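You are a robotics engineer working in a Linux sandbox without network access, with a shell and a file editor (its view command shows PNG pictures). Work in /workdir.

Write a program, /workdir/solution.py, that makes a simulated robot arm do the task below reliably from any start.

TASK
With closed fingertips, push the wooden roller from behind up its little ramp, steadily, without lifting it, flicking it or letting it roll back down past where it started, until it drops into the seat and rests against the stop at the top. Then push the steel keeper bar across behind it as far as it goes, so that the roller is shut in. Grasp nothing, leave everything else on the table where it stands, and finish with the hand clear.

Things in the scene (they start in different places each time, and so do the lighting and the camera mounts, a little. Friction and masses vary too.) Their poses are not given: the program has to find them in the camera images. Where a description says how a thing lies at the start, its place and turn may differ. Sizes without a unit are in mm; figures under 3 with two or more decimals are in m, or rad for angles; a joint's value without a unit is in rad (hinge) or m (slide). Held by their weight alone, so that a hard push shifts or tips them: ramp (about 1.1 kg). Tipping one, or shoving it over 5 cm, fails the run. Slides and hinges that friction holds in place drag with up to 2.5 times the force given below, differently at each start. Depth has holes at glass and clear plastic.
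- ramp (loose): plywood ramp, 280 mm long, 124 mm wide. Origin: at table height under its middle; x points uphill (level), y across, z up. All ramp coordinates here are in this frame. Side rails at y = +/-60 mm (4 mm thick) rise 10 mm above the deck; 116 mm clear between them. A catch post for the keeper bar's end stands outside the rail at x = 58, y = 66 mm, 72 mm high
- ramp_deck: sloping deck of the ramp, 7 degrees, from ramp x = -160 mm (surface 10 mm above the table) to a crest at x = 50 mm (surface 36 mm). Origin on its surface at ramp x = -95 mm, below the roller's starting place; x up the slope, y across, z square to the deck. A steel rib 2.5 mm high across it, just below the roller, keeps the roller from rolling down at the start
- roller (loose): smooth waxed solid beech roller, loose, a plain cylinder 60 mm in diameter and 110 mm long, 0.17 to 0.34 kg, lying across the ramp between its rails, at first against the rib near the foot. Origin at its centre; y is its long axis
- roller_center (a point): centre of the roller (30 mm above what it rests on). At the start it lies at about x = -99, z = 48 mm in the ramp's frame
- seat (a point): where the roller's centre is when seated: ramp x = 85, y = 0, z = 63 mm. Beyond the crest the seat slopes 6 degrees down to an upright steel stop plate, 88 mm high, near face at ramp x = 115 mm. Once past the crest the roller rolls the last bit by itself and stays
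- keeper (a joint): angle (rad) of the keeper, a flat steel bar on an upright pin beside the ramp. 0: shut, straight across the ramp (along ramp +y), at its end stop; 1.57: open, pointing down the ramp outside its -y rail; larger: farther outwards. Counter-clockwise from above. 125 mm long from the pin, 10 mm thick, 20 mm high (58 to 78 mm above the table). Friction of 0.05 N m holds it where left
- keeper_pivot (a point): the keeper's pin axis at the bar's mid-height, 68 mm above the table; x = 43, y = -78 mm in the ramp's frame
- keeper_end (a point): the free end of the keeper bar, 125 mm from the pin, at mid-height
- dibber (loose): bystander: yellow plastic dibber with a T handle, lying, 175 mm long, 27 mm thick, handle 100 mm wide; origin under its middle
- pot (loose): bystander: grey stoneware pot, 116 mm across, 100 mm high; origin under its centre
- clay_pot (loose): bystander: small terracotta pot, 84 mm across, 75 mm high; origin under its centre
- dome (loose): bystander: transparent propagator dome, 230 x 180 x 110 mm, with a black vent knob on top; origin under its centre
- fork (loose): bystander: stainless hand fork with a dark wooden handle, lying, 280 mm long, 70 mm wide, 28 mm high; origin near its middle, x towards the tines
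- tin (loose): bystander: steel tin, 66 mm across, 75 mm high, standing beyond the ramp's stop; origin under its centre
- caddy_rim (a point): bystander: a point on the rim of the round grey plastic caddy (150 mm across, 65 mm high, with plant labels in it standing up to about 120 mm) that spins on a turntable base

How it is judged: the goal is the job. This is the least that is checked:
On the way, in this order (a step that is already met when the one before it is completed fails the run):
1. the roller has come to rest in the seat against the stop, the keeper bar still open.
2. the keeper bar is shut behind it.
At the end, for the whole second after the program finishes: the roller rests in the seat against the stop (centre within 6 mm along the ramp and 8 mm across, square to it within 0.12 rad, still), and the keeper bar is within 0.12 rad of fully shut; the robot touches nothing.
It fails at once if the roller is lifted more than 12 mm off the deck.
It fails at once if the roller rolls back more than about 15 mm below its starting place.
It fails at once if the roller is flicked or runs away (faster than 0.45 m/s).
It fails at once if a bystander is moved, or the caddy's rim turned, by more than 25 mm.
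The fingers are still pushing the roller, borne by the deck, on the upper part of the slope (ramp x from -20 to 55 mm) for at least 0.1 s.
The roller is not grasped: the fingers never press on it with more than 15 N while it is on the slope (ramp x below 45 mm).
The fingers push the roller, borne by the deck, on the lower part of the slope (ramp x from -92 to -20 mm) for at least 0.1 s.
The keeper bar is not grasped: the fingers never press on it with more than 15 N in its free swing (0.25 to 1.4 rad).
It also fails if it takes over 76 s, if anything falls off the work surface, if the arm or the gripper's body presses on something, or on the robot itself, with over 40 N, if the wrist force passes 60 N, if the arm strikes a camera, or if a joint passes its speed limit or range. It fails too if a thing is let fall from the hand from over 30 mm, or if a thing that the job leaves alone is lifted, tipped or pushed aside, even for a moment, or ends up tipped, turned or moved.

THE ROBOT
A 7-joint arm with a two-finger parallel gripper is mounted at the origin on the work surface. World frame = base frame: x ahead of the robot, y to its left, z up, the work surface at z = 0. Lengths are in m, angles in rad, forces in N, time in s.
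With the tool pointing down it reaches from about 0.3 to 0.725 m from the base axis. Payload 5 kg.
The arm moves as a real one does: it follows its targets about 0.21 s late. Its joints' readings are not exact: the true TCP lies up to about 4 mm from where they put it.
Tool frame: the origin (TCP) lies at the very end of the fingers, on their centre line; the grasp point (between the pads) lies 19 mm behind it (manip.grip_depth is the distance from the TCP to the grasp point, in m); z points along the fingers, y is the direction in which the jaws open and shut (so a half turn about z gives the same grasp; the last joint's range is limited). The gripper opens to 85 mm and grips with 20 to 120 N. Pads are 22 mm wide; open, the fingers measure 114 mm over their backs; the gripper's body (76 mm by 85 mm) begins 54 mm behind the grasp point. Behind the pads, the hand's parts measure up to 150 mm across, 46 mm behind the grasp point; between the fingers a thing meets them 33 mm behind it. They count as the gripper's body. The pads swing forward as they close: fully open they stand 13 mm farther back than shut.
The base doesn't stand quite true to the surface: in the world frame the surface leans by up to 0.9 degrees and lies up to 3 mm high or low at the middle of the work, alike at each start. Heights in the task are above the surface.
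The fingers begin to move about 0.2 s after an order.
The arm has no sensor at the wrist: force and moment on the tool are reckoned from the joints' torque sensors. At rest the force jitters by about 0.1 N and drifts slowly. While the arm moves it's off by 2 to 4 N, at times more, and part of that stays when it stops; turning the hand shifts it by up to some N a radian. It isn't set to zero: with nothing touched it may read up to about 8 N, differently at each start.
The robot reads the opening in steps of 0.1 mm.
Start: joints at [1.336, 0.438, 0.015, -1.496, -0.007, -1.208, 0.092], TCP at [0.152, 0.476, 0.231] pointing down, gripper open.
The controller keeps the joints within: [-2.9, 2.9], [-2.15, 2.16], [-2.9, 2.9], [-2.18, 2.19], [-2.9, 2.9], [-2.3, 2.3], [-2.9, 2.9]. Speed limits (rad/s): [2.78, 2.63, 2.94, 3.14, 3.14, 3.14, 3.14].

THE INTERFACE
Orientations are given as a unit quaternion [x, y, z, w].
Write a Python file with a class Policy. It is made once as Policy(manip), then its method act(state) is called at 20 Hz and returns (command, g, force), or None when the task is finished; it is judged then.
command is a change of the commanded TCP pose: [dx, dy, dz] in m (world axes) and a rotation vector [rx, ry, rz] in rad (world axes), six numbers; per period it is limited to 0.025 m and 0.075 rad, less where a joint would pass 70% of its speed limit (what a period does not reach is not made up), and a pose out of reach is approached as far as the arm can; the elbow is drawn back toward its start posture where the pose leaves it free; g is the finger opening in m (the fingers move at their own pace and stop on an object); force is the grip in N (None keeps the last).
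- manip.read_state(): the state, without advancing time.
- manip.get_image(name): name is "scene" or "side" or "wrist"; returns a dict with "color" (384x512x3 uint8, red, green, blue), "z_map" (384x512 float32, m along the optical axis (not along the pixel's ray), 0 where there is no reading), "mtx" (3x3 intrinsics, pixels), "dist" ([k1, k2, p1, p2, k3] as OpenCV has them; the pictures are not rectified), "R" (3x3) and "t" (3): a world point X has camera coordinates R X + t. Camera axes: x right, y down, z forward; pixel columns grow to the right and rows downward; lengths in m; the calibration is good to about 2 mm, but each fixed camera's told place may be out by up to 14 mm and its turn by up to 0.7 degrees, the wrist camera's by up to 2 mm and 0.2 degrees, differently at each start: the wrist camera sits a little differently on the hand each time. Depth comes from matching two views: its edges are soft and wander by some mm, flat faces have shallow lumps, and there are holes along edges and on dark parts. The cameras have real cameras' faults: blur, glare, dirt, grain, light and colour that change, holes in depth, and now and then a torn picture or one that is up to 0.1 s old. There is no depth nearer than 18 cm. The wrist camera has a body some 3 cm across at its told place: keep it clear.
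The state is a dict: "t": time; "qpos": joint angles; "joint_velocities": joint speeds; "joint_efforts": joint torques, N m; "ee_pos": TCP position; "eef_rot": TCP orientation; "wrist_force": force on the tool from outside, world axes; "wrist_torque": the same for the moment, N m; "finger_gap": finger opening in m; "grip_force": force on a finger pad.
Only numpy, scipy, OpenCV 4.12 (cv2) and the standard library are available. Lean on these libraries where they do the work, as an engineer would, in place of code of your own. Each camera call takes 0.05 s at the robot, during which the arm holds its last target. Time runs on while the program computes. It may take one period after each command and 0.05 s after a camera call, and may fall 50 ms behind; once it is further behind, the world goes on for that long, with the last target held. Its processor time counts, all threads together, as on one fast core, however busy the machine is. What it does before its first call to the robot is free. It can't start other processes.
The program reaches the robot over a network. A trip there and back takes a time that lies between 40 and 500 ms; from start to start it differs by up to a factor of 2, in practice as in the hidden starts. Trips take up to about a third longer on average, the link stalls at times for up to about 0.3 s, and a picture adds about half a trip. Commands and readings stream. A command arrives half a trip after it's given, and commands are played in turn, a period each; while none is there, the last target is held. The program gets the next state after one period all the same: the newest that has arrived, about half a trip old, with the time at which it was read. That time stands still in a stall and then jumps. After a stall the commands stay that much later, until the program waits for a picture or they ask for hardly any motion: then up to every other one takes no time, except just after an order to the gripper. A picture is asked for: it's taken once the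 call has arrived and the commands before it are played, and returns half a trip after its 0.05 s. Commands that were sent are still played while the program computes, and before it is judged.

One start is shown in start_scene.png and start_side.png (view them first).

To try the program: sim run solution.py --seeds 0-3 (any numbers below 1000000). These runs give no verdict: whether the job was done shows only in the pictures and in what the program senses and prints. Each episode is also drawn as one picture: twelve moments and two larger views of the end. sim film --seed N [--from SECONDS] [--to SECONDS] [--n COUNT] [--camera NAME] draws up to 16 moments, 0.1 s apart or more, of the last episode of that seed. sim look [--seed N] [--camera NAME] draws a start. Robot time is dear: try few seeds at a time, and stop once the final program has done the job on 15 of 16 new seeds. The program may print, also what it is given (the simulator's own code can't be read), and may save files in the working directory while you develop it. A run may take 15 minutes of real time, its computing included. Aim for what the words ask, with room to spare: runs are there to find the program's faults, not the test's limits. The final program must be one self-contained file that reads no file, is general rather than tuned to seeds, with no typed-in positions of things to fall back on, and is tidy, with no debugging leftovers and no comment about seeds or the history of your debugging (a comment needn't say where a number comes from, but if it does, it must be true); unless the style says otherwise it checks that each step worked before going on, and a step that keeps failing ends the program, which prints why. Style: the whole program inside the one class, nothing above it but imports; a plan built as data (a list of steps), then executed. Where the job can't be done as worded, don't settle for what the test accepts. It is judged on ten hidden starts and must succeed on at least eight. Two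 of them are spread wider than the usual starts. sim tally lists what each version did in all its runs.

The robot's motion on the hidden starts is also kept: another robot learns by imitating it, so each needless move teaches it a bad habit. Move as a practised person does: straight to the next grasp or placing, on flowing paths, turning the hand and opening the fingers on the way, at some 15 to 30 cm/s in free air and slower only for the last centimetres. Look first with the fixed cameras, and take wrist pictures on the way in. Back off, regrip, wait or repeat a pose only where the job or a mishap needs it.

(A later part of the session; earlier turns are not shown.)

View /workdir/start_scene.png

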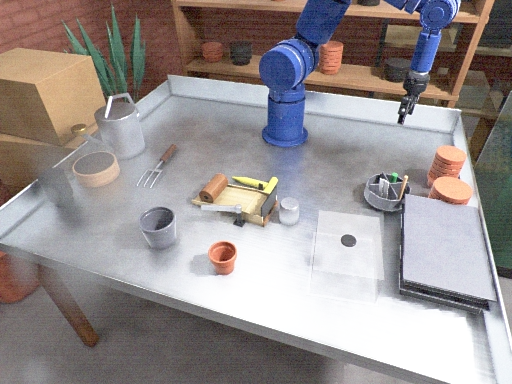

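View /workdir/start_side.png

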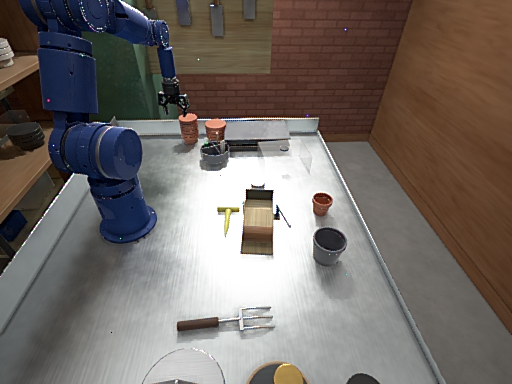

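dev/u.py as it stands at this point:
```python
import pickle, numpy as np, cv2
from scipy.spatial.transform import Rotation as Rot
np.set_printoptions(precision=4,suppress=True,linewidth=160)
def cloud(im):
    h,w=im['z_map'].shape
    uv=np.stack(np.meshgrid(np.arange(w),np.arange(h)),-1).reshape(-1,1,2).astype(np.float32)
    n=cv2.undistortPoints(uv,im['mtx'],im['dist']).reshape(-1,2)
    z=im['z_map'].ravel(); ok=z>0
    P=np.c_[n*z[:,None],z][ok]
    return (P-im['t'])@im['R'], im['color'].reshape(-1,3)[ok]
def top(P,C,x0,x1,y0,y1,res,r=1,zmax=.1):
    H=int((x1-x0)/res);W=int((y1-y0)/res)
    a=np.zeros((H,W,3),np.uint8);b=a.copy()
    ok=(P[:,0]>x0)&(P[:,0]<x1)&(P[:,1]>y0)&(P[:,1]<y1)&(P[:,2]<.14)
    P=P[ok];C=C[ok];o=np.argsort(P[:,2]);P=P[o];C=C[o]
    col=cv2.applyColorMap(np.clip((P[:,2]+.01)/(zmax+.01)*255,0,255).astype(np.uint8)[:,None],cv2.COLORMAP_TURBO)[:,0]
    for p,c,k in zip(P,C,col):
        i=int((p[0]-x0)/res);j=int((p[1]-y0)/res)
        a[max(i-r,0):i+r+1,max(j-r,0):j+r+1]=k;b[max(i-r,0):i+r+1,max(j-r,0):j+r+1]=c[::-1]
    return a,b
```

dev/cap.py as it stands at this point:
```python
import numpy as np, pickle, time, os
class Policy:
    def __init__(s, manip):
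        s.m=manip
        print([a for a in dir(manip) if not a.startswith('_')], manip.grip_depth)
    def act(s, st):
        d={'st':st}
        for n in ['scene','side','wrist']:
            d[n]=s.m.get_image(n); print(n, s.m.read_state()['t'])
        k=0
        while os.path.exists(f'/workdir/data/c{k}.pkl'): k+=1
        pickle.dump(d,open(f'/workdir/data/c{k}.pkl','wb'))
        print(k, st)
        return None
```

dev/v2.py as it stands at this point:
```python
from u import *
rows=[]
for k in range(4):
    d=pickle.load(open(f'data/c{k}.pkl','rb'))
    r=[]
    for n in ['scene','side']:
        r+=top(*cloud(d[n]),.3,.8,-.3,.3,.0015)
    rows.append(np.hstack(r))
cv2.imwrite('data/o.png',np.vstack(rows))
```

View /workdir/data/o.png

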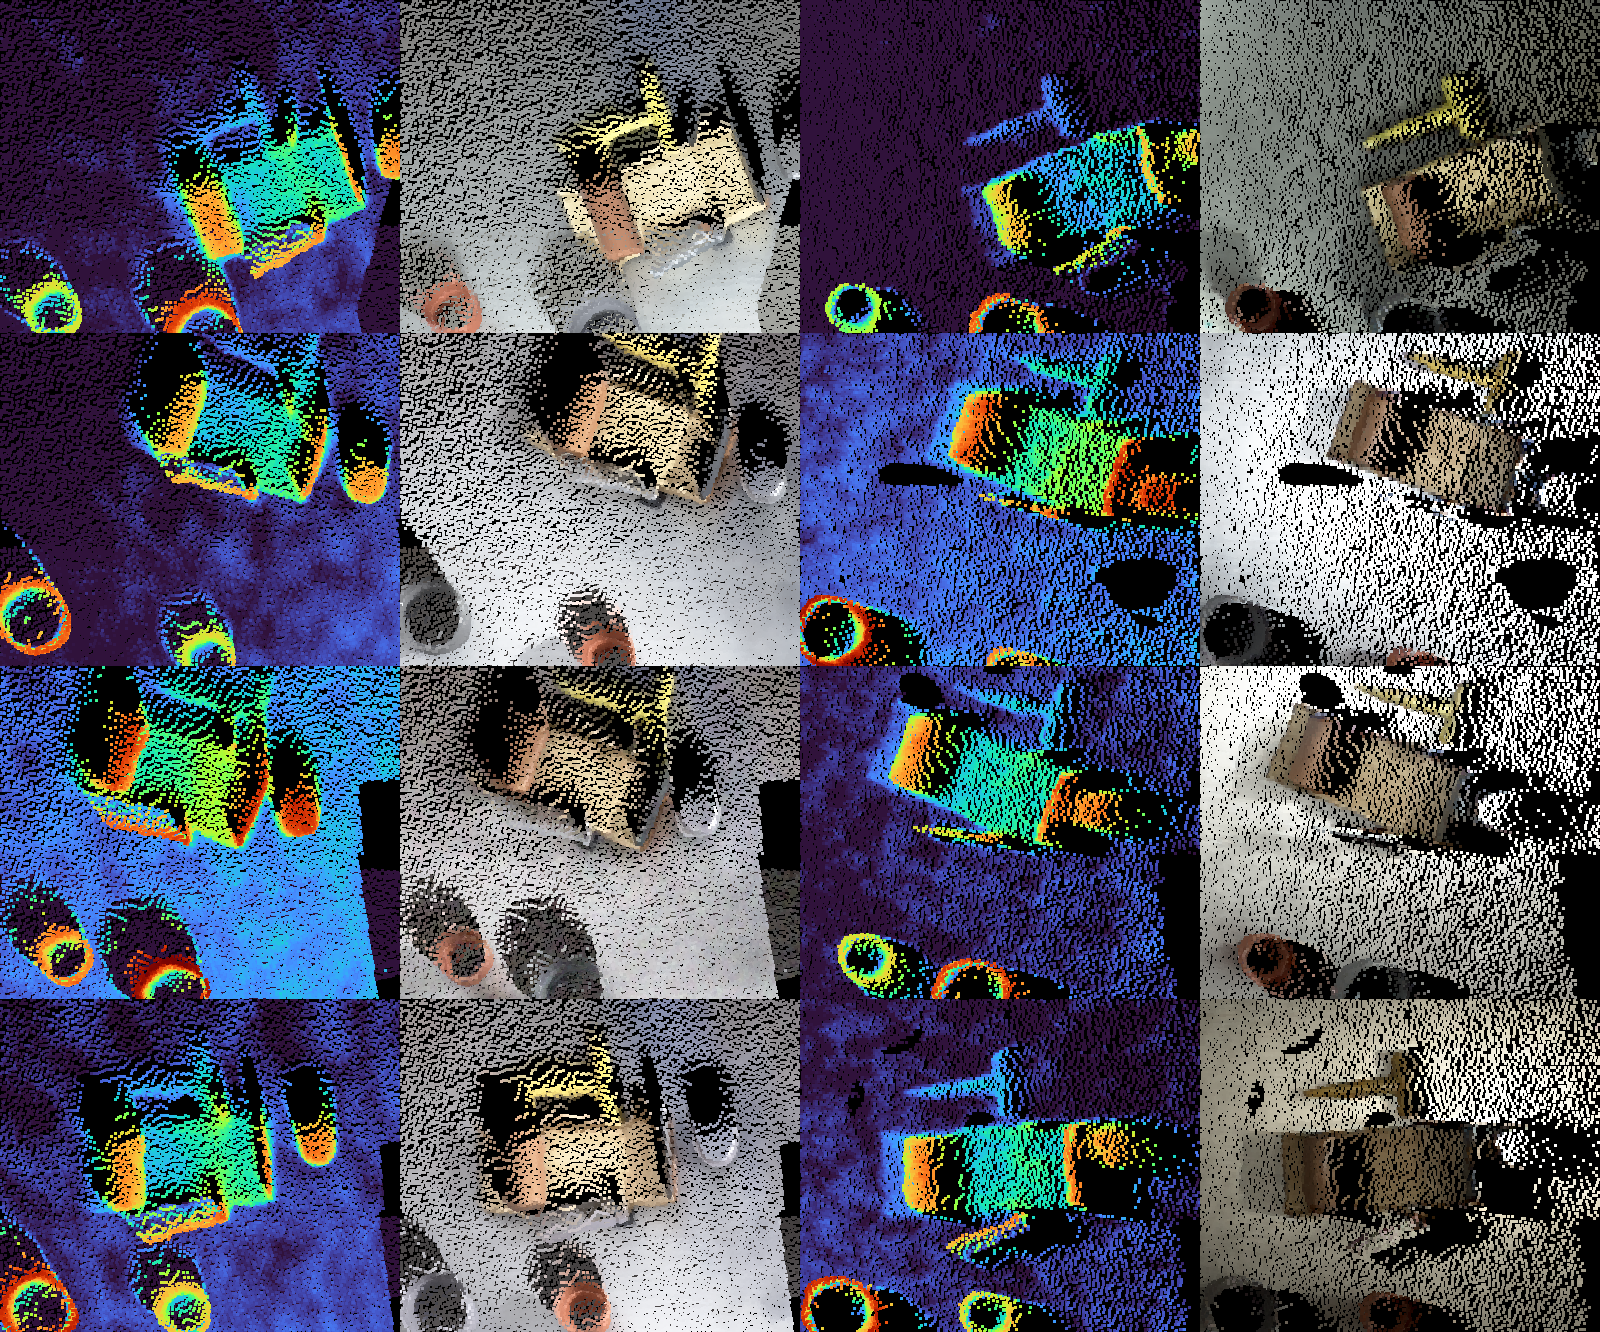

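```bash
cd /workdir; cat > dev/coarse.py <<'E'
from u import *
import time
CELL=.008
def deck(x): return np.where(x<.05,.036+(x-.05)*np.tan(np.radians(7)),.036-(x-.05)*np.tan(np.radians(6)))
def templates():
    g=np.arange(-24,25)*CELL
    X,Y=np.meshgrid(g,g,indexing='ij');T=[]
    for a in np.radians(np.arange(0,360,5)):
        x=X*np.cos(a)+Y*np.sin(a);y=-X*np.sin(a)+Y*np.cos(a)
        body=(abs(x+.02)<.14)&(abs(y)<.06)
        roller=(abs(x+.099)<.024)&(abs(y)<.055)
        stop=(abs(x-.118)<.008)&(abs(y)<.06)
        floor=body&(x>-.06)&(x<.1)
        ring=(x>-.18)&(x<.12)&(abs(y)<.095)&~((x>-.14)&(abs(y)<.068))
        t=np.zeros(X.shape+(3,),np.float32)
        t[ring]=(.5,-.5,-.3);t[floor]=(-1,1,-1);t[roller|stop]=(-1,-.5,2)
        T.append((a,t))
    return T
T=templates()
def level(P):
    Q=P[(abs(P[:,2])<.04)&(P[:,0]>.2)&(P[:,0]<.85)&(abs(P[:,1])<.45)][::7]
    A=np.c_[Q[:,:2],np.ones(len(Q))];c=np.array([0,0,np.median(Q[:,2])])
    for tol in (.02,.01,.006,.004):
        k=abs(Q[:,2]-A@c)<tol;c=np.linalg.lstsq(A[k],Q[k,2],rcond=None)[0]
    return c
def coarse(ims):
    lo=np.array([.05,-.65]);shape=(120,162);F=np.zeros(shape+(3,),np.float32)
    for im in ims:
        P,_=cloud(im);c=level(P);h=P[:,2]-P[:,:2]@c[:2]-c[2]
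        ij=np.floor((P[:,:2]-lo)/CELL+.5).astype(int)
        k=(ij>=0).all(1)&(ij<shape).all(1)&(h<.15)
        H=np.full(shape,-1.);np.maximum.at(H,tuple(ij[k].T),h[k])
        F+=np.dstack([(H>-.02)&(H<.013),(H>=.013)&(H<.052),(H>=.052)&(H<.1)])
    R=[]
    for a,t in T:
        _,v,_,(j,i)=cv2.minMaxLoc(cv2.matchTemplate(F,t,cv2.TM_CCORR))
        R.append((v,*(lo+(np.array([i,j])+24)*CELL),a))
    R=np.array(R);b=R[R[:,0].argmax()]
    return b,R[abs((R[:,3]-b[3]+np.pi)%(2*np.pi)-np.pi)>.6,0].max()
if __name__=='__main__':
  for k in range(8):
    d=pickle.load(open(f'data/c{k}.pkl','rb'))
    t=time.time();print(k,coarse([d['scene'],d['side']]),coarse([d['scene']]),coarse([d['side']]),time.time()-t)
E
python3 dev/coarse.py
```

```text
0 (array([946.5   ,   0.586 ,   0.11  ,   1.9199]), np.float64(678.9000244140625)) (array([465.2   ,   0.586 ,   0.11  ,   1.8326]), np.float64(352.8999938964844)) (array([490.2   ,   0.586 ,   0.11  ,   1.9199]), np.float64(370.20001220703125)) 0.6752793788909912
1 (array([919.4  ,   0.466,   0.062,   1.309]), np.float64(680.2000122070312)) (array([432.9  ,   0.458,   0.054,   1.309]), np.float64(366.5)) (array([516.4   ,   0.482 ,   0.062 ,   1.2217]), np.float64(404.5)) 0.6638519763946533
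2 (array([972.6   ,   0.466 ,  -0.034 ,   1.2217]), np.float64(808.5999755859375)) (array([420.3   ,   0.466 ,  -0.034 ,   1.2217]), np.float64(354.3999938964844)) (array([552.3   ,   0.466 ,  -0.034 ,   1.2217]), np.float64(456.3999938964844)) 0.6809935569763184
3 (array([991.7   ,   0.554 ,  -0.018 ,   1.6581]), np.float64(705.2999877929688)) (array([453.9   ,   0.554 ,  -0.018 ,   1.7453]), np.float64(308.3999938964844)) (array([549.1   ,   0.554 ,  -0.01  ,   1.6581]), np.float64(425.70001220703125)) 0.6598012447357178
4 (array([962.4  ,   0.458,   0.038,   1.309]), np.float64(763.5)) (array([427.8  ,   0.458,   0.038,   1.309]), np.float64(365.29998779296875)) (array([535.1   ,   0.458 ,   0.038 ,   1.2217]), np.float64(406.3999938964844)) 0.664093017578125
5 (array([914.2   ,   0.458 ,   0.054 ,   1.4835]), np.float64(696.5)) (array([459.8   ,   0.466 ,   0.054 ,   1.4835]), np.float64(352.79998779296875)) (array([543.4   ,   0.458 ,   0.07  ,   1.4835]), np.float64(413.29998779296875)) 0.6300876140594482
6 (array([960.6   ,   0.57  ,   0.038 ,   1.3963]), np.float64(671.5999755859375)) (array([479.4   ,   0.578 ,   0.038 ,   1.3963]), np.float64(375.3999938964844)) (array([530.    ,   0.562 ,   0.046 ,   1.3963]), np.float64(406.79998779296875)) 0.6734888553619385
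7 (array([999.5  ,   0.586,   0.118,   1.309]), np.float64(716.9000244140625)) (array([493.9  ,   0.578,   0.118,   1.309]), np.float64(355.1000061035156)) (array([526.4  ,   0.586,   0.11 ,   1.309]), np.float64(393.5)) 0.6897368431091309
```

```bash
cd /workdir; cat > dev/mk.py <<'E'
s=open('dev/u.py').read()+open('dev/coarse.py').read().replace('from u import *','').split("if __name__")[0]+'''
import os
class Policy:
    def __init__(s,m): s.m=m; s.g=s.run(); s.log=[]; s.ims=[]
    def act(s,st):
        s.st=st; return next(s.g,None)
    def move(s,p,yaw,T):
        R1=Rot.from_euler('z',yaw)*Rot.from_euler('x',np.pi); rv=(R1*s.R.inv()).as_rotvec(); d=p-s.p
        u=np.linspace(0,1,int(T*20)+1);u=10*u**3-15*u**4+6*u**5
        for k in np.diff(u):
            s.p=s.p+d*k; s.log.append((s.p,s.st)); yield np.r_[d*k,rv*k],0.,20
        s.R=R1
    def wait(s,n):
        for i in range(n):
            s.log.append((s.p,s.st)); yield np.zeros(6),0.,20
    def pic(s,n='wrist'):
        im=s.m.get_image(n); im['st']=s.m.read_state(); im['name']=n; s.ims.append(im); return im
    def run(s):
        s.p=s.st['ee_pos'].copy(); s.R=Rot.from_quat(s.st['eef_rot'])
        b,_=coarse([s.pic('scene'),s.pic('side')]); print(b)
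        W=lambda x,y,z: np.array([b[1]+x*np.cos(b[3])-y*np.sin(b[3]),b[2]+x*np.sin(b[3])+y*np.cos(b[3]),z])
        yield from s.move(W(-.04,-.02,.24),b[3],2.8)
        s.pic(); yield from s.wait(6); s.pic(); s.pic()
        yield from s.move(W(-.08,-.02,.17),b[3],.8); yield from s.wait(6); s.pic()
        yield from s.move(W(0,-.05,.14),b[3],.8); yield from s.wait(6); s.pic(); s.pic('scene'); s.pic('side')
        pickle.dump((b,s.ims,s.log),open(f'/workdir/data/w{int(b[1]*1000)}_{int(b[2]*1000)}.pkl','wb'))
'''
open('dev/cap2.py','w').write(s)
E
python3 dev/mk.py; sim run dev/cap2.py --seeds 0-3; ls data
cat > dev/v3.py <<'E'
from u import *
import glob
rows=[];r2=[]
for f in sorted(glob.glob('data/w*.pkl')):
    b,ims,log=pickle.load(open(f,'rb'))
    rows.append(np.hstack([ims[i]['color'][:,:,::-1] for i in (2,3,5,6)]))
    r=[]
    for i in (3,5):
        P,C=cloud(ims[i]);P=(P-[b[1],b[2],0])@Rot.from_euler('z',b[3]).as_matrix()
        r+=top(P,C,-.2,.17,-.2,.15,.001,1)
    r2.append(np.hstack(r))
cv2.imwrite('data/o.png',np.vstack(rows));cv2.imwrite('data/o2.png',np.vstack(r2))
for p,st in log[::3]: print(round(st['t'],2),p,st['ee_pos'],st['wrist_force'],st['finger_gap'])
print(st['qpos'])
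for im in ims:
    st=im['st'];R=Rot.from_quat(st['eef_rot']).as_matrix();print(st['t'],R.T@(-im['R'].T@im['t']-st['ee_pos']))
E
python3 dev/v3.py
```

View /workdir/data/o.png

View /workdir/data/o2.png

```text
seed 0: ran (8.23 s, 0.24 s of it while the program computed)
  peaks (forces smoothed over 0.04 s; joint_speed as a share of its limit): {'wrist_N': 1.04, 'joint_speed': 0.37}
  printed:
    [972.6      0.466   -0.034    1.2217]
seed 1: ran (8.29 s, 0.24 s of it while the program computed)
  peaks (forces smoothed over 0.04 s; joint_speed as a share of its limit): {'wrist_N': 1.14, 'joint_speed': 0.41}
  printed:
    [946.5      0.586    0.11     1.9199]
seed 2: ran (8.46 s, 0.23 s of it while the program computed)
  peaks (forces smoothed over 0.04 s; joint_speed as a share of its limit): {'wrist_N': 1.04, 'joint_speed': 0.32}
  printed:
    [919.4     0.466   0.062   1.309]
seed 3: ran (8.54 s, 0.23 s of it while the program computed)
  peaks (forces smoothed over 0.04 s; joint_speed as a share of its limit): {'wrist_N': 0.99, 'joint_speed': 0.43}
  printed:
    [991.7      0.554   -0.018    1.6581]
seed 0 drawn, picture: /workdir/pics/film_12_0.png
seed 1 drawn, picture: /workdir/pics/film_12_1.png
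seed 2 drawn, picture: /workdir/pics/film_12_2.png
seed 3 drawn, picture: /workdir/pics/film_12_3.png
4 run
c0.pkl
c1.pkl
c2.pkl
c3.pkl
c4.pkl
c5.pkl
c6.pkl
c7.pkl
o.png
scene.png
side.png
w466_-34.pkl
w466_61.pkl
w554_-18.pkl
w586_109.pkl
0.0 [0.1523 0.4758 0.2308] [0.1523 0.4759 0.2308] [ 0.1597 -3.9995 -1.4279] 0.085371
0.68 [0.1538 0.4746 0.2308] [0.1523 0.4758 0.2308] [ 0.3214 -3.8175 -1.5183] 0.085371
0.83 [0.1598 0.4695 0.2309] [0.1523 0.4759 0.2308] [ 0.1441 -3.8954 -1.4975] 0.081939
0.98 [0.1722 0.4589 0.2312] [0.1525 0.4758 0.2308] [-0.4394 -3.3736 -1.1393] 0.06149
1.13 [0.1922 0.4419 0.2316] [0.1565 0.4712 0.2298] [ 0.4736 -2.3015 -1.1146] 0.038753
1.28 [0.2197 0.4185 0.2321] [0.1687 0.4612 0.2305] [-0.341  -2.3017 -1.1319] 0.014872
1.43 [0.2543 0.3891 0.2328] [0.1875 0.4459 0.2316] [-0.6013 -1.6562 -1.673 ] 0.0
1.58 [0.2945 0.3548 0.2336] [0.2128 0.4246 0.2321] [-0.0935 -2.0153 -2.0012] 0.0
1.73 [0.3389 0.3171 0.2345] [0.2456 0.3973 0.233 ] [-0.2118 -1.31   -0.9354] 0.0
1.87 [0.3854 0.2776 0.2354] [0.2799 0.3687 0.234 ] [ 0.5484 -1.9939 -1.1995] 0.0
2.03 [0.4318 0.238  0.2363] [0.3266 0.3273 0.235 ] [ 0.8278 -1.4539 -2.002 ] 0.0
2.18 [0.4762 0.2003 0.2372] [0.3741 0.2903 0.2389] [ 0.1931 -1.8285 -1.7273] 0.0
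2.33 [0.5165 0.166  0.238 ] [0.4215 0.2479 0.2403] [ 1.8424 -1.8626 -1.6535] 0.0
2.48 [0.551  0.1366 0.2387] [0.4653 0.2092 0.2411] [ 1.0157 -1.1488 -1.2463] 0.0
2.63 [0.5786 0.1132 0.2392] [0.5062 0.1745 0.242 ] [ 0.8859 -0.5764 -1.1592] 0.0
2.77 [0.5985 0.0962 0.2396] [0.54   0.1448 0.2426] [ 0.8091 -0.6947 -1.3701] 0.0
2.93 [0.611  0.0856 0.2399] [0.571  0.1179 0.243 ] [ 1.1362 -0.599  -0.9877] 0.0
3.08 [0.617  0.0805 0.24  ] [0.5917 0.0998 0.2431] [ 1.145  -0.4651 -1.1384] 0.0
3.23 [0.6184 0.0793 0.24  ] [0.607  0.0864 0.2431] [ 2.3731 -0.4723 -1.7542] 0.0
3.54 [0.6185 0.0793 0.24  ] [0.6174 0.0806 0.2409] [ 2.311   0.4707 -2.0025] 0.0
3.69 [0.6185 0.0793 0.24  ] [0.6181 0.0801 0.241 ] [ 2.1647  0.284  -2.0468] 0.0
4.16 [0.6187 0.0786 0.2389] [0.6188 0.0797 0.2408] [ 1.6484  0.9262 -2.286 ] 0.0
4.3 [0.6209 0.0725 0.2274] [0.6189 0.0795 0.2408] [ 1.4392  1.0235 -2.2627] 0.0
4.47 [0.6253 0.0605 0.205 ] [0.619  0.0783 0.2404] [ 1.2898  0.3989 -2.2723] 0.0
4.62 [0.6297 0.0484 0.1826] [0.6219 0.0743 0.2307] [ 1.536  -0.5812  0.2148] 0.0
4.77 [0.6319 0.0423 0.1711] [0.6247 0.0653 0.2087] [2.1126 0.4483 0.1121] 0.0
4.92 [0.6322 0.0417 0.17  ] [0.6282 0.0549 0.1869] [ 1.7514 -0.5578 -1.6944] 0.0
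5.07 [0.6322 0.0417 0.17  ] [0.6305 0.0452 0.1743] [ 2.2252 -0.391  -1.3068] 0.0
5.22 [0.6322 0.0419 0.1699] [0.6319 0.0425 0.1716] [2.5077 0.9448 0.2354] 0.0
5.53 [0.6322 0.0505 0.1669] [0.6322 0.0409 0.1709] [2.3395 0.6113 0.182 ] 0.0
5.68 [0.6325 0.0745 0.1585] [0.6324 0.0405 0.1708] [1.6766 0.4987 0.0013] 0.0
5.83 [0.6328 0.1036 0.1483] [0.6332 0.043  0.1693] [ 2.1398 -2.0125 -0.4442] 0.0
5.98 [0.6329 0.1229 0.1415] [0.6335 0.0659 0.1615] [ 0.8109 -2.6367 -1.1429] 0.0
6.12 [0.633  0.1271 0.14  ] [0.6314 0.0957 0.1504] [ 2.1874 -0.8323 -1.5168] 0.0
6.28 [0.633  0.1271 0.14  ] [0.6294 0.1188 0.141 ] [ 1.0441 -0.3806 -2.6244] 0.0
6.42 [0.633  0.1271 0.14  ] [0.6317 0.1257 0.14  ] [ 1.5761 -0.7264 -1.4507] 0.0
[ 0.1871  0.8238  0.1563 -1.078  -0.1189 -1.2514 -1.5911]
0.1167 [ 0.2129  1.2102 -0.6277]
0.2917 [-1.1528  0.6644 -0.6024]
3.5 [ 0.0697 -0.0238 -0.1434]
3.9417 [ 0.0688 -0.0227 -0.1427]
4.1083 [ 0.0689 -0.0227 -0.1426]
5.3833 [ 0.0691 -0.0225 -0.1429]
6.65 [ 0.0686 -0.0229 -0.1426]
6.8 [-0.078   0.7553 -0.7178]
6.9583 [-0.8249 -0.5117 -0.695 ]
```

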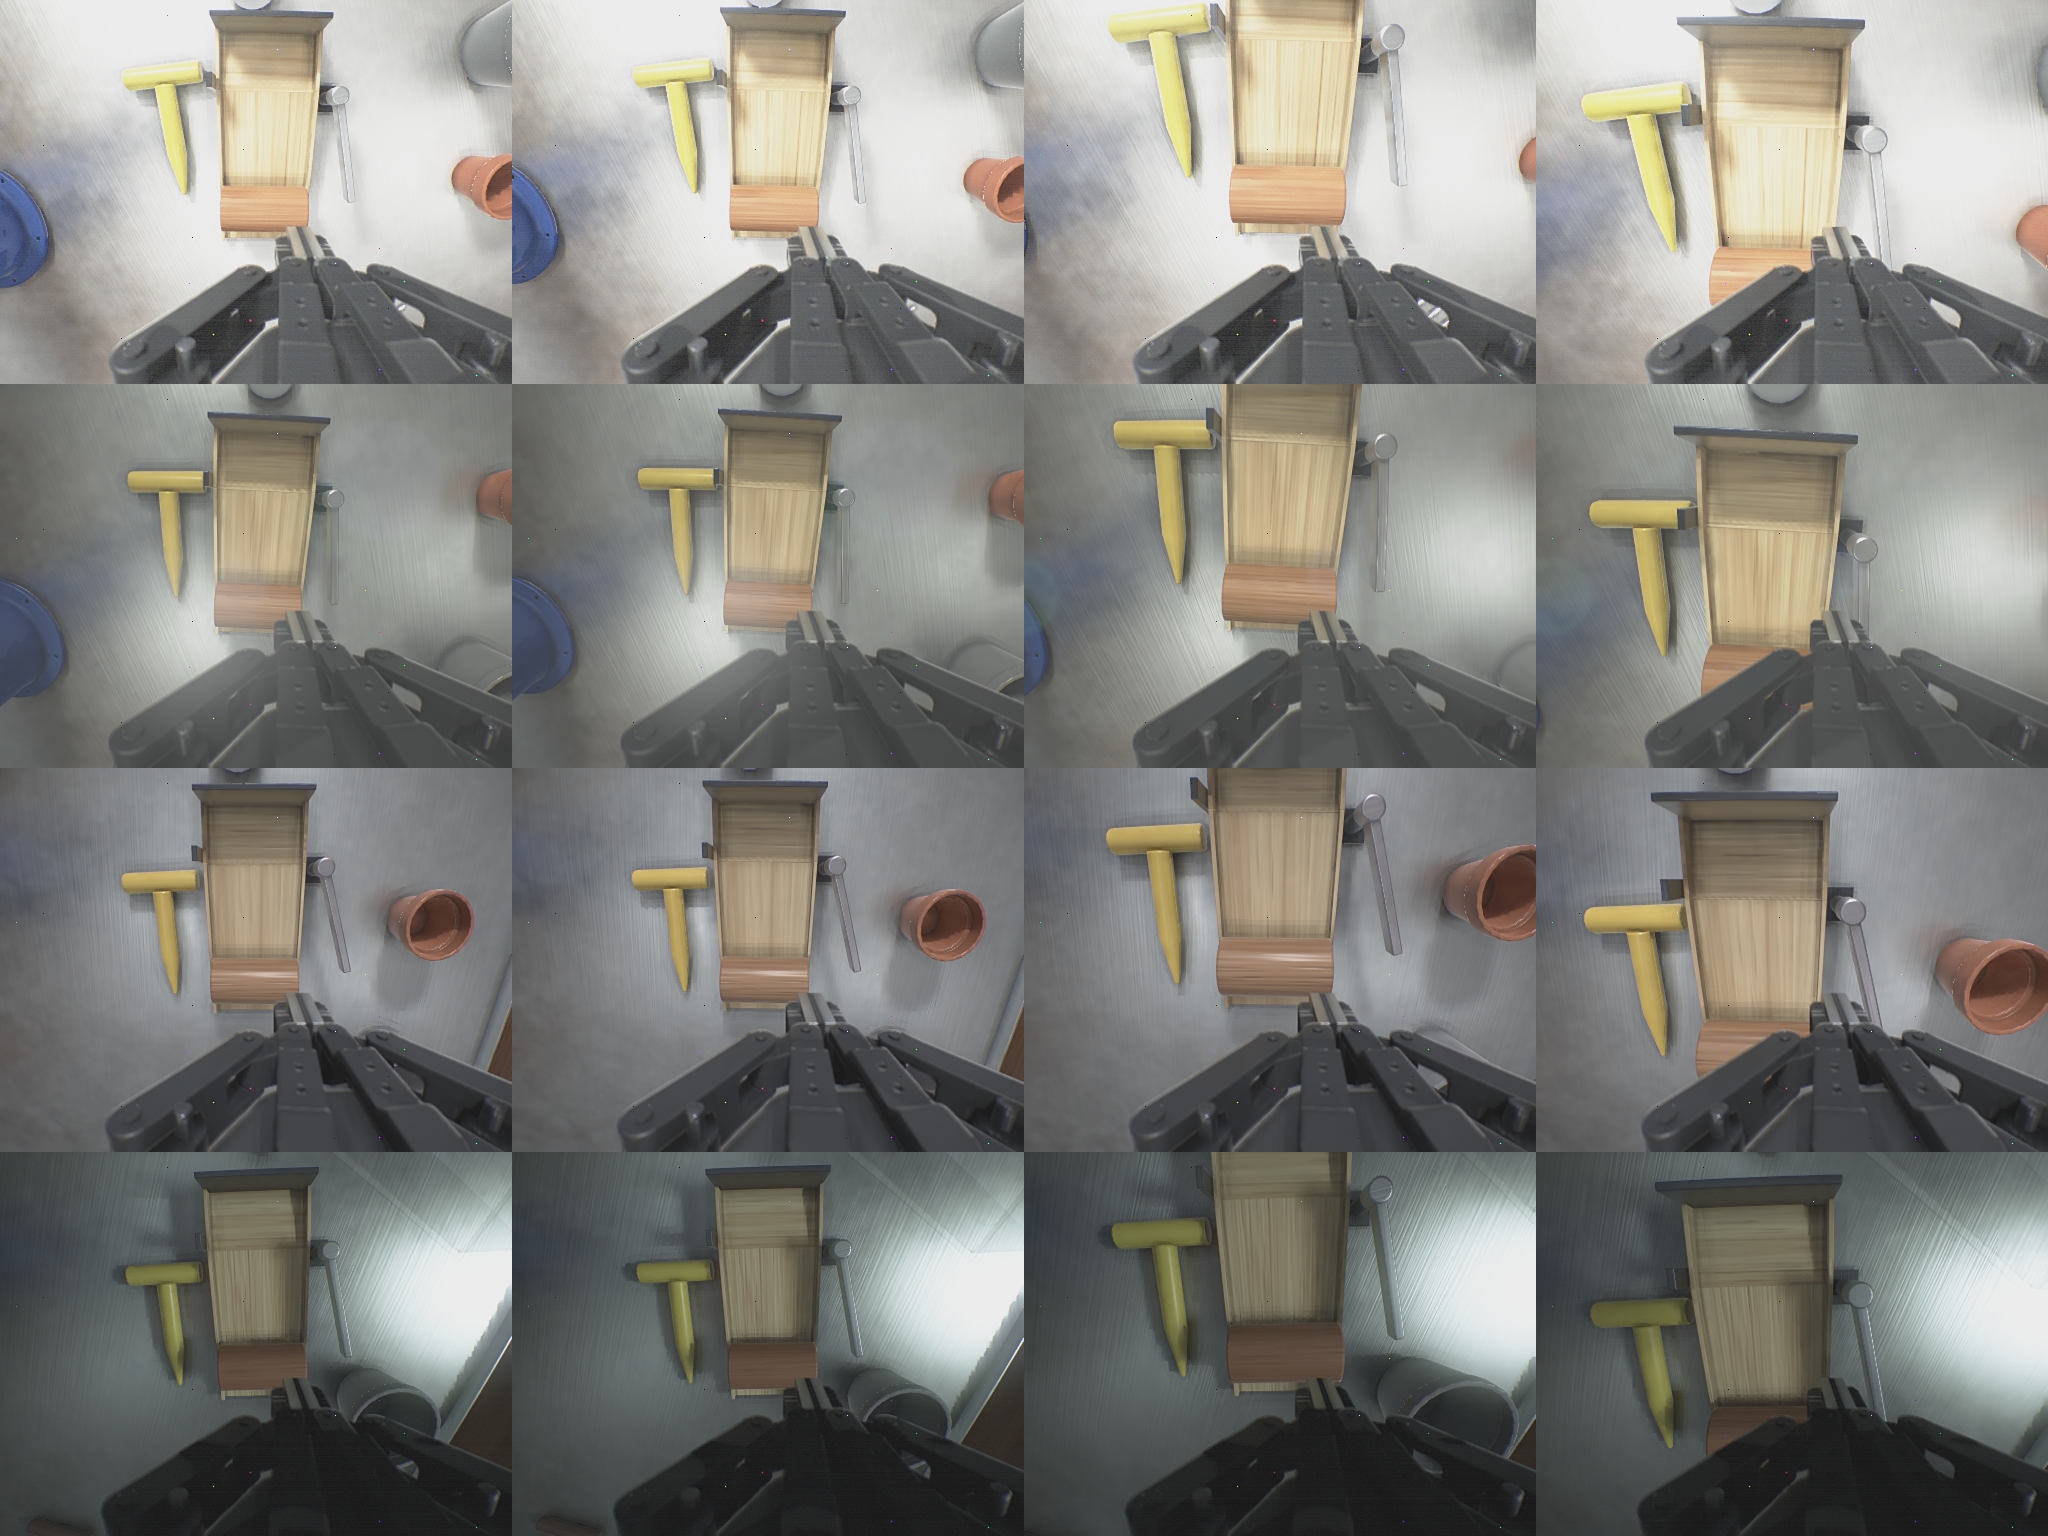

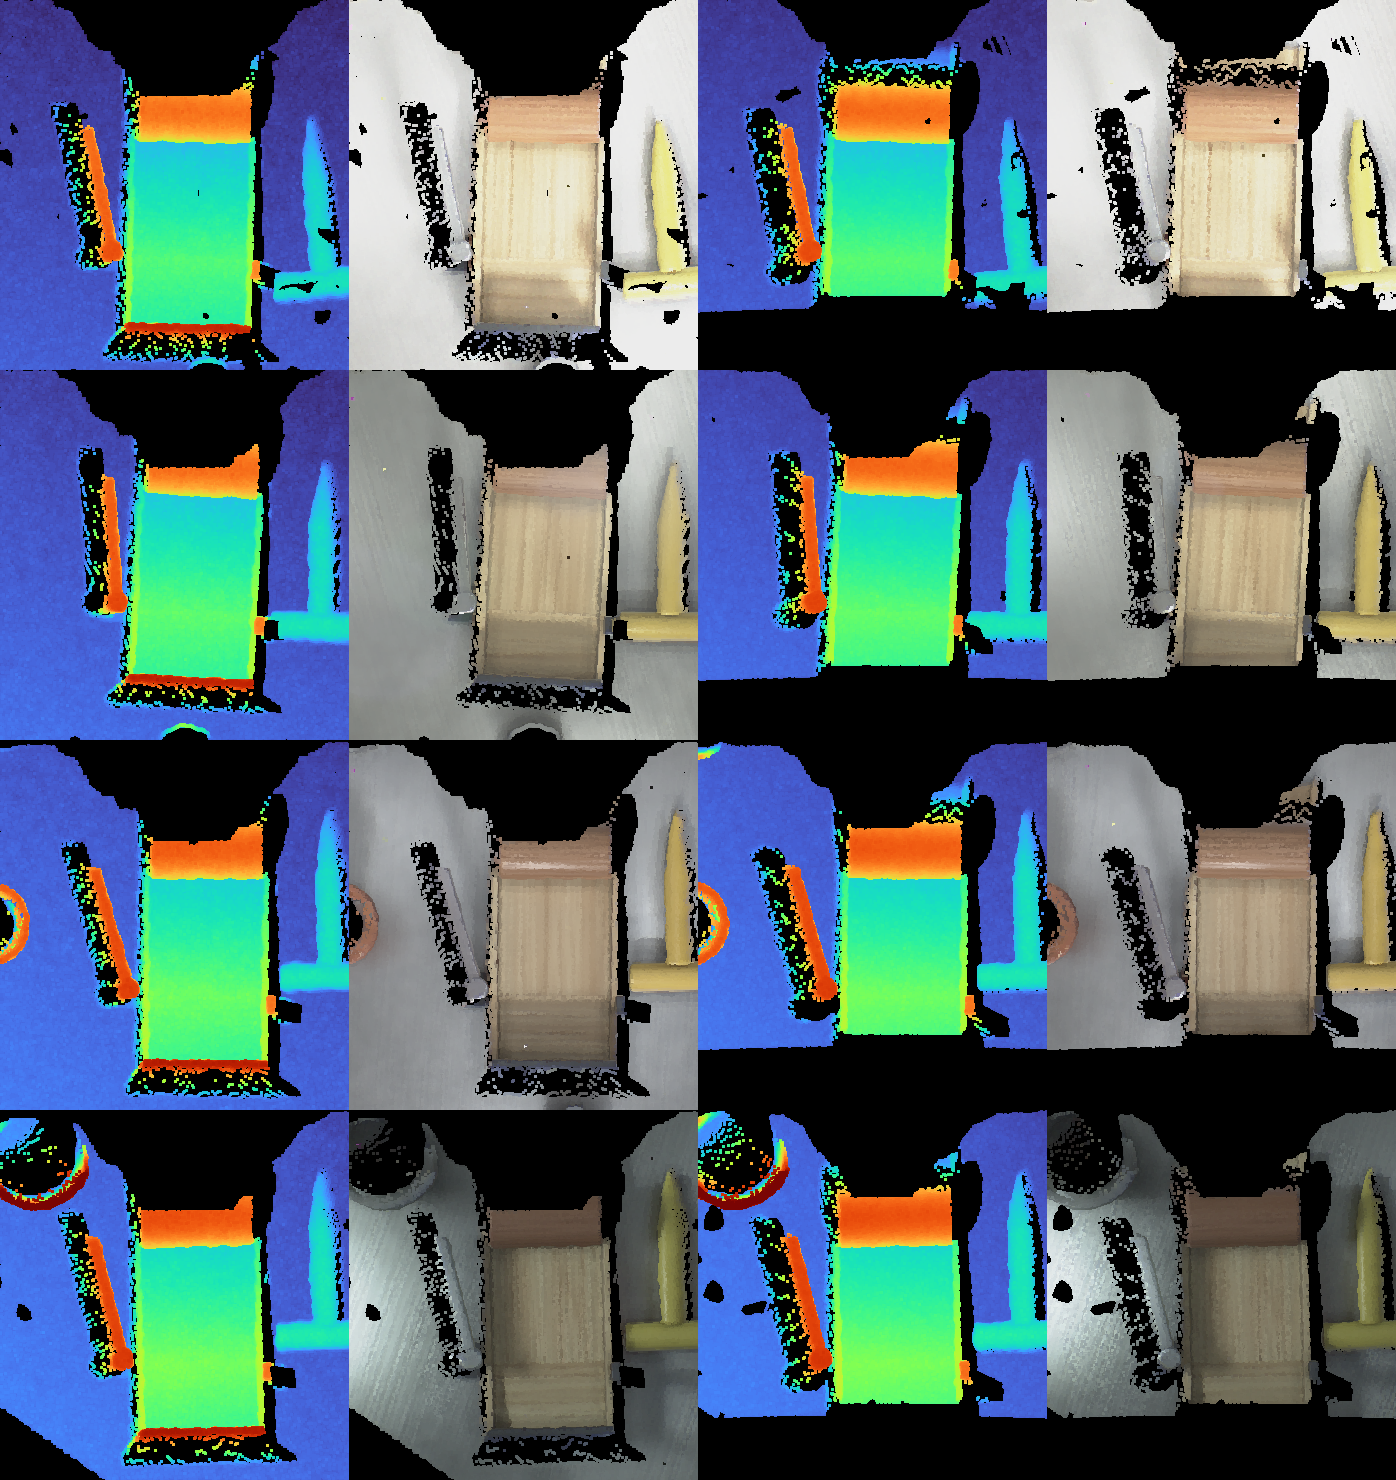

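```bash
cd /workdir; cat > dev/fine.py <<'E'
from u import *
from coarse import deck
from scipy.optimize import least_squares
import glob,time
def cloud2(im,step=2):
    z=im['z_map'];k=np.ones((3,3),np.uint8)
    ok=(cv2.erode(z,k)>0)&(cv2.dilate(z,k)-cv2.erode(z,k)<.04*z)
    v,u=np.nonzero(ok[::step,::step]);v*=step;u*=step
    n=cv2.undistortPoints(np.c_[u,v].astype(np.float32)[:,None],im['mtx'],im['dist'])[:,0]
    return (np.c_[n,np.ones(len(n))]*z[v,u,None]-im['t'])@im['R']
def plane(P):
    Q=P[abs(P[:,2])<.02][::5];A=np.c_[Q[:,:2],np.ones(len(Q))];c=np.array([0,0,np.median(Q[:,2])])
    for tol in (.01,.005,.003,.002):
        k=abs(Q[:,2]-A@c)<tol;c=np.linalg.lstsq(A[k],Q[k,2],rcond=None)[0]
    return c
def frame(c,x,y,a):
    n=np.array([-c[0],-c[1],1]);n/=np.linalg.norm(n);ex=np.array([np.cos(a),np.sin(a),c[0]*np.cos(a)+c[1]*np.sin(a)]);ex/=np.linalg.norm(ex)
    return np.c_[ex,np.cross(n,ex),n],np.array([x,y,c@[x,y,1]])
def box(*d):
    d=np.array(d);return np.linalg.norm(np.maximum(d,0),axis=0)+np.minimum(d.max(0),0)
def sdf(Q,rx):
    x,y,z=Q.T;h=z-deck(x);L=abs(x+.02)-.14
    return np.min([box(L,abs(y)-.062,h),box(L,abs(abs(y)-.06)-.002,h-.01),box(abs(x-.118)-.003,abs(y)-.062,z-.088),
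      box(np.hypot(x-rx,z-deck(rx)-.0302)-.03,abs(y)-.055),box(np.hypot(x-.043,y+.078)-.011,z-.08)],axis=0)
def fit(im,b):
    P=cloud2(im);c=plane(P);R,o=frame(c,*b);Q=(P-o)@R
    k=(Q[:,2]>.014)&(Q[:,2]<.1)&(abs(Q[:,0])<.16)&(abs(Q[:,1])<.1);S=P[k]
    def f(p):
        R,o=frame(c,*p[:3]);return sdf((S-o)@R-[0,0,p[3]],p[4])
    p=np.r_[b,0,-.099]
    for sc in (.006,.0015):
        p=least_squares(f,p,loss='cauchy',f_scale=sc,x_scale=[1,1,10,1,1],max_nfev=15,ftol=1e-4).x
    return p,c,np.mean(abs(f(p))<.002),len(S)
if __name__=='__main__':
  rows=[]
  for f in sorted(glob.glob('data/w*.pkl')):
    b,ims,log=pickle.load(open(f,'rb'));print(b)
    for i in (2,3,4,5,6):
        t=time.time();p,c,q,n=fit(ims[i],b[1:]);print(i,p,c,c@[*p[:2],1],q,n,round(time.time()-t,3))
    p,c,q,n=fit(ims[3],b[1:]);R,o=frame(c,*p[:3]);Q=(cloud2(ims[3],1)-o)@R
    a=np.zeros((400,1900,3),np.uint8)
    def dot(u,v,col): 
        u=u.astype(int);v=v.astype(int);k=(u>=0)&(u<1900)&(v>=0)&(v<400);a[v[k],u[k]]=col
    for m in range(-150,151,10):
        a[:,450+3*m]=40 if m%50 else 90
    for m in range(-100,101,10): a[:,1250+3*m]=40 if m%50 else 90
    for m in range(0,101,10): a[350-3*m]=40 if m%50 else 90
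    k=abs(Q[:,1])<.04;k&=abs(Q[:,0])<.15;dot(450+Q[k,0]*3000,350-Q[k,2]*3000,(255,255,255))
    for x0,x1,col in((-.03,.0,(0,255,0)),(.035,.062,(0,255,255)),(.11,.125,(255,128,0)),(-.105,-.09,(0,0,255))):
        k=(Q[:,0]>x0)&(Q[:,0]<x1)&(abs(Q[:,1])<.11);dot(1250+Q[k,1]*3000,350-Q[k,2]*3000,col)
    k=(Q[:,2]>.062)&(abs(Q[:,1])<.15)&(abs(Q[:,0])<.14);dot(1750-Q[k,1]*1000,200-Q[k,0]*1000,(255,255,255))
    print('pin',Q[(Q[:,2]>.0795)&(np.hypot(Q[:,0]-.043,Q[:,1]+.078)<.018)].mean(0))
    rows.append(a)
  cv2.imwrite('data/o.png',np.vstack(rows))
E
python3 dev/fine.py
```

View /workdir/data/o.png

```text
[972.6      0.466   -0.034    1.2217]
2 [ 0.477  -0.0309  1.1946 -0.0001 -0.0948] [ 0.0097  0.0158 -0.0067] -0.0025504487485379836 0.9027858951879992 5133 0.079
3 [ 0.4792 -0.0259  1.1978  0.0001 -0.0998] [ 0.0098  0.016  -0.0067] -0.002417964115556453 0.9468701700154559 5176 0.066
4 [ 0.4794 -0.0257  1.1985  0.0001 -0.1001] [ 0.0097  0.016  -0.0066] -0.0023814889754079933 0.9399084318962229 5242 0.064
5 [ 0.4785 -0.0266  1.1946  0.0001 -0.0993] [ 0.0101  0.0152 -0.0062] -0.0018032370463366958 0.930945558739255 6980 0.079
6 [ 0.4767 -0.0316  1.1972 -0.0001  0.3939] [ 0.0095  0.0166 -0.006 ] -0.0019924500940977493 0.8922885227744705 7223 0.069
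pin [ 0.0413 -0.0776  0.0806]
[919.4     0.466   0.062   1.309]
2 [ 0.4682  0.0563  1.254  -0.0001 -0.0994] [ 0.0131  0.0162 -0.008 ] -0.0009596841243038933 0.9113054341036851 4803 0.049
3 [ 0.4667  0.0515  1.2563 -0.0003 -0.0945] [ 0.0132  0.0159 -0.008 ] -0.0010360299557587872 0.8835110746513536 4876 0.058
4 [ 0.4684  0.0563  1.2568 -0.     -0.0996] [ 0.0132  0.0159 -0.008 ] -0.0009596526670578136 0.9161528976572133 4866 0.044
5 [ 0.468   0.0557  1.2573 -0.0001 -0.099 ] [ 0.0135  0.0156 -0.0078] -0.00055238382697354 0.9080211010415258 7393 0.057
6 [ 0.4674  0.055   1.2505 -0.0001 -0.0989] [ 0.0129  0.0164 -0.008 ] -0.0009979794571289991 0.9176098535286284 6008 0.049
pin [ 0.0466 -0.0768  0.0804]
[991.7      0.554   -0.018    1.6581]
2 [ 0.5486 -0.0162  1.6485 -0.0004 -0.0941] [ 0.0108  0.0153 -0.0049] 0.0007323168613039182 0.8933939873417721 5056 0.042
3 [ 0.5485 -0.0161  1.6483 -0.0004 -0.0943] [ 0.0108  0.0155 -0.0049] 0.00075917512990101 0.9034562656883568 5179 0.046
4 [ 0.5484 -0.0163  1.6463 -0.0004 -0.0941] [ 0.0108  0.0156 -0.0049] 0.0007489242176579045 0.9029503105590062 5152 0.045
5 [ 0.5478 -0.0118  1.6487 -0.0001 -0.0986] [ 0.0112  0.0152 -0.005 ] 0.0009972345302902072 0.9083687166141624 7301 0.07
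6 [ 0.5483 -0.0166  1.646  -0.0003  0.0532] [ 0.0104  0.016  -0.0048] 0.0006066169068461493 0.8959919551788537 6961 0.082
pin [ 0.0486 -0.0769  0.0803]
[946.5      0.586    0.11     1.9199]
2 [ 0.5876  0.1109  1.9417 -0.0003 -0.0945] [ 0.0105  0.0165 -0.0057] 0.00230702548068446 0.8998611937338885 5043 0.04
3 [ 0.5877  0.1107  1.9431 -0.0004 -0.0943] [ 0.0104  0.0162 -0.0056] 0.0023504529885673966 0.9020061728395061 5184 0.044
4 [ 0.5875  0.1106  1.9429 -0.0004 -0.0943] [ 0.0105  0.0165 -0.0056] 0.0023250447359615305 0.9019493177387914 5130 0.042
5 [ 0.5857  0.1149  1.9411 -0.0002 -0.0988] [ 0.0109  0.0164 -0.0057] 0.0025647066483142685 0.9110296115186091 7362 0.053
6 [ 0.5879  0.1103  1.9417 -0.0003 -0.0937] [ 0.0099  0.017  -0.0056] 0.0020699502551900367 0.8955180861795647 6939 0.047
pin [ 0.0476 -0.0766  0.0801]
```

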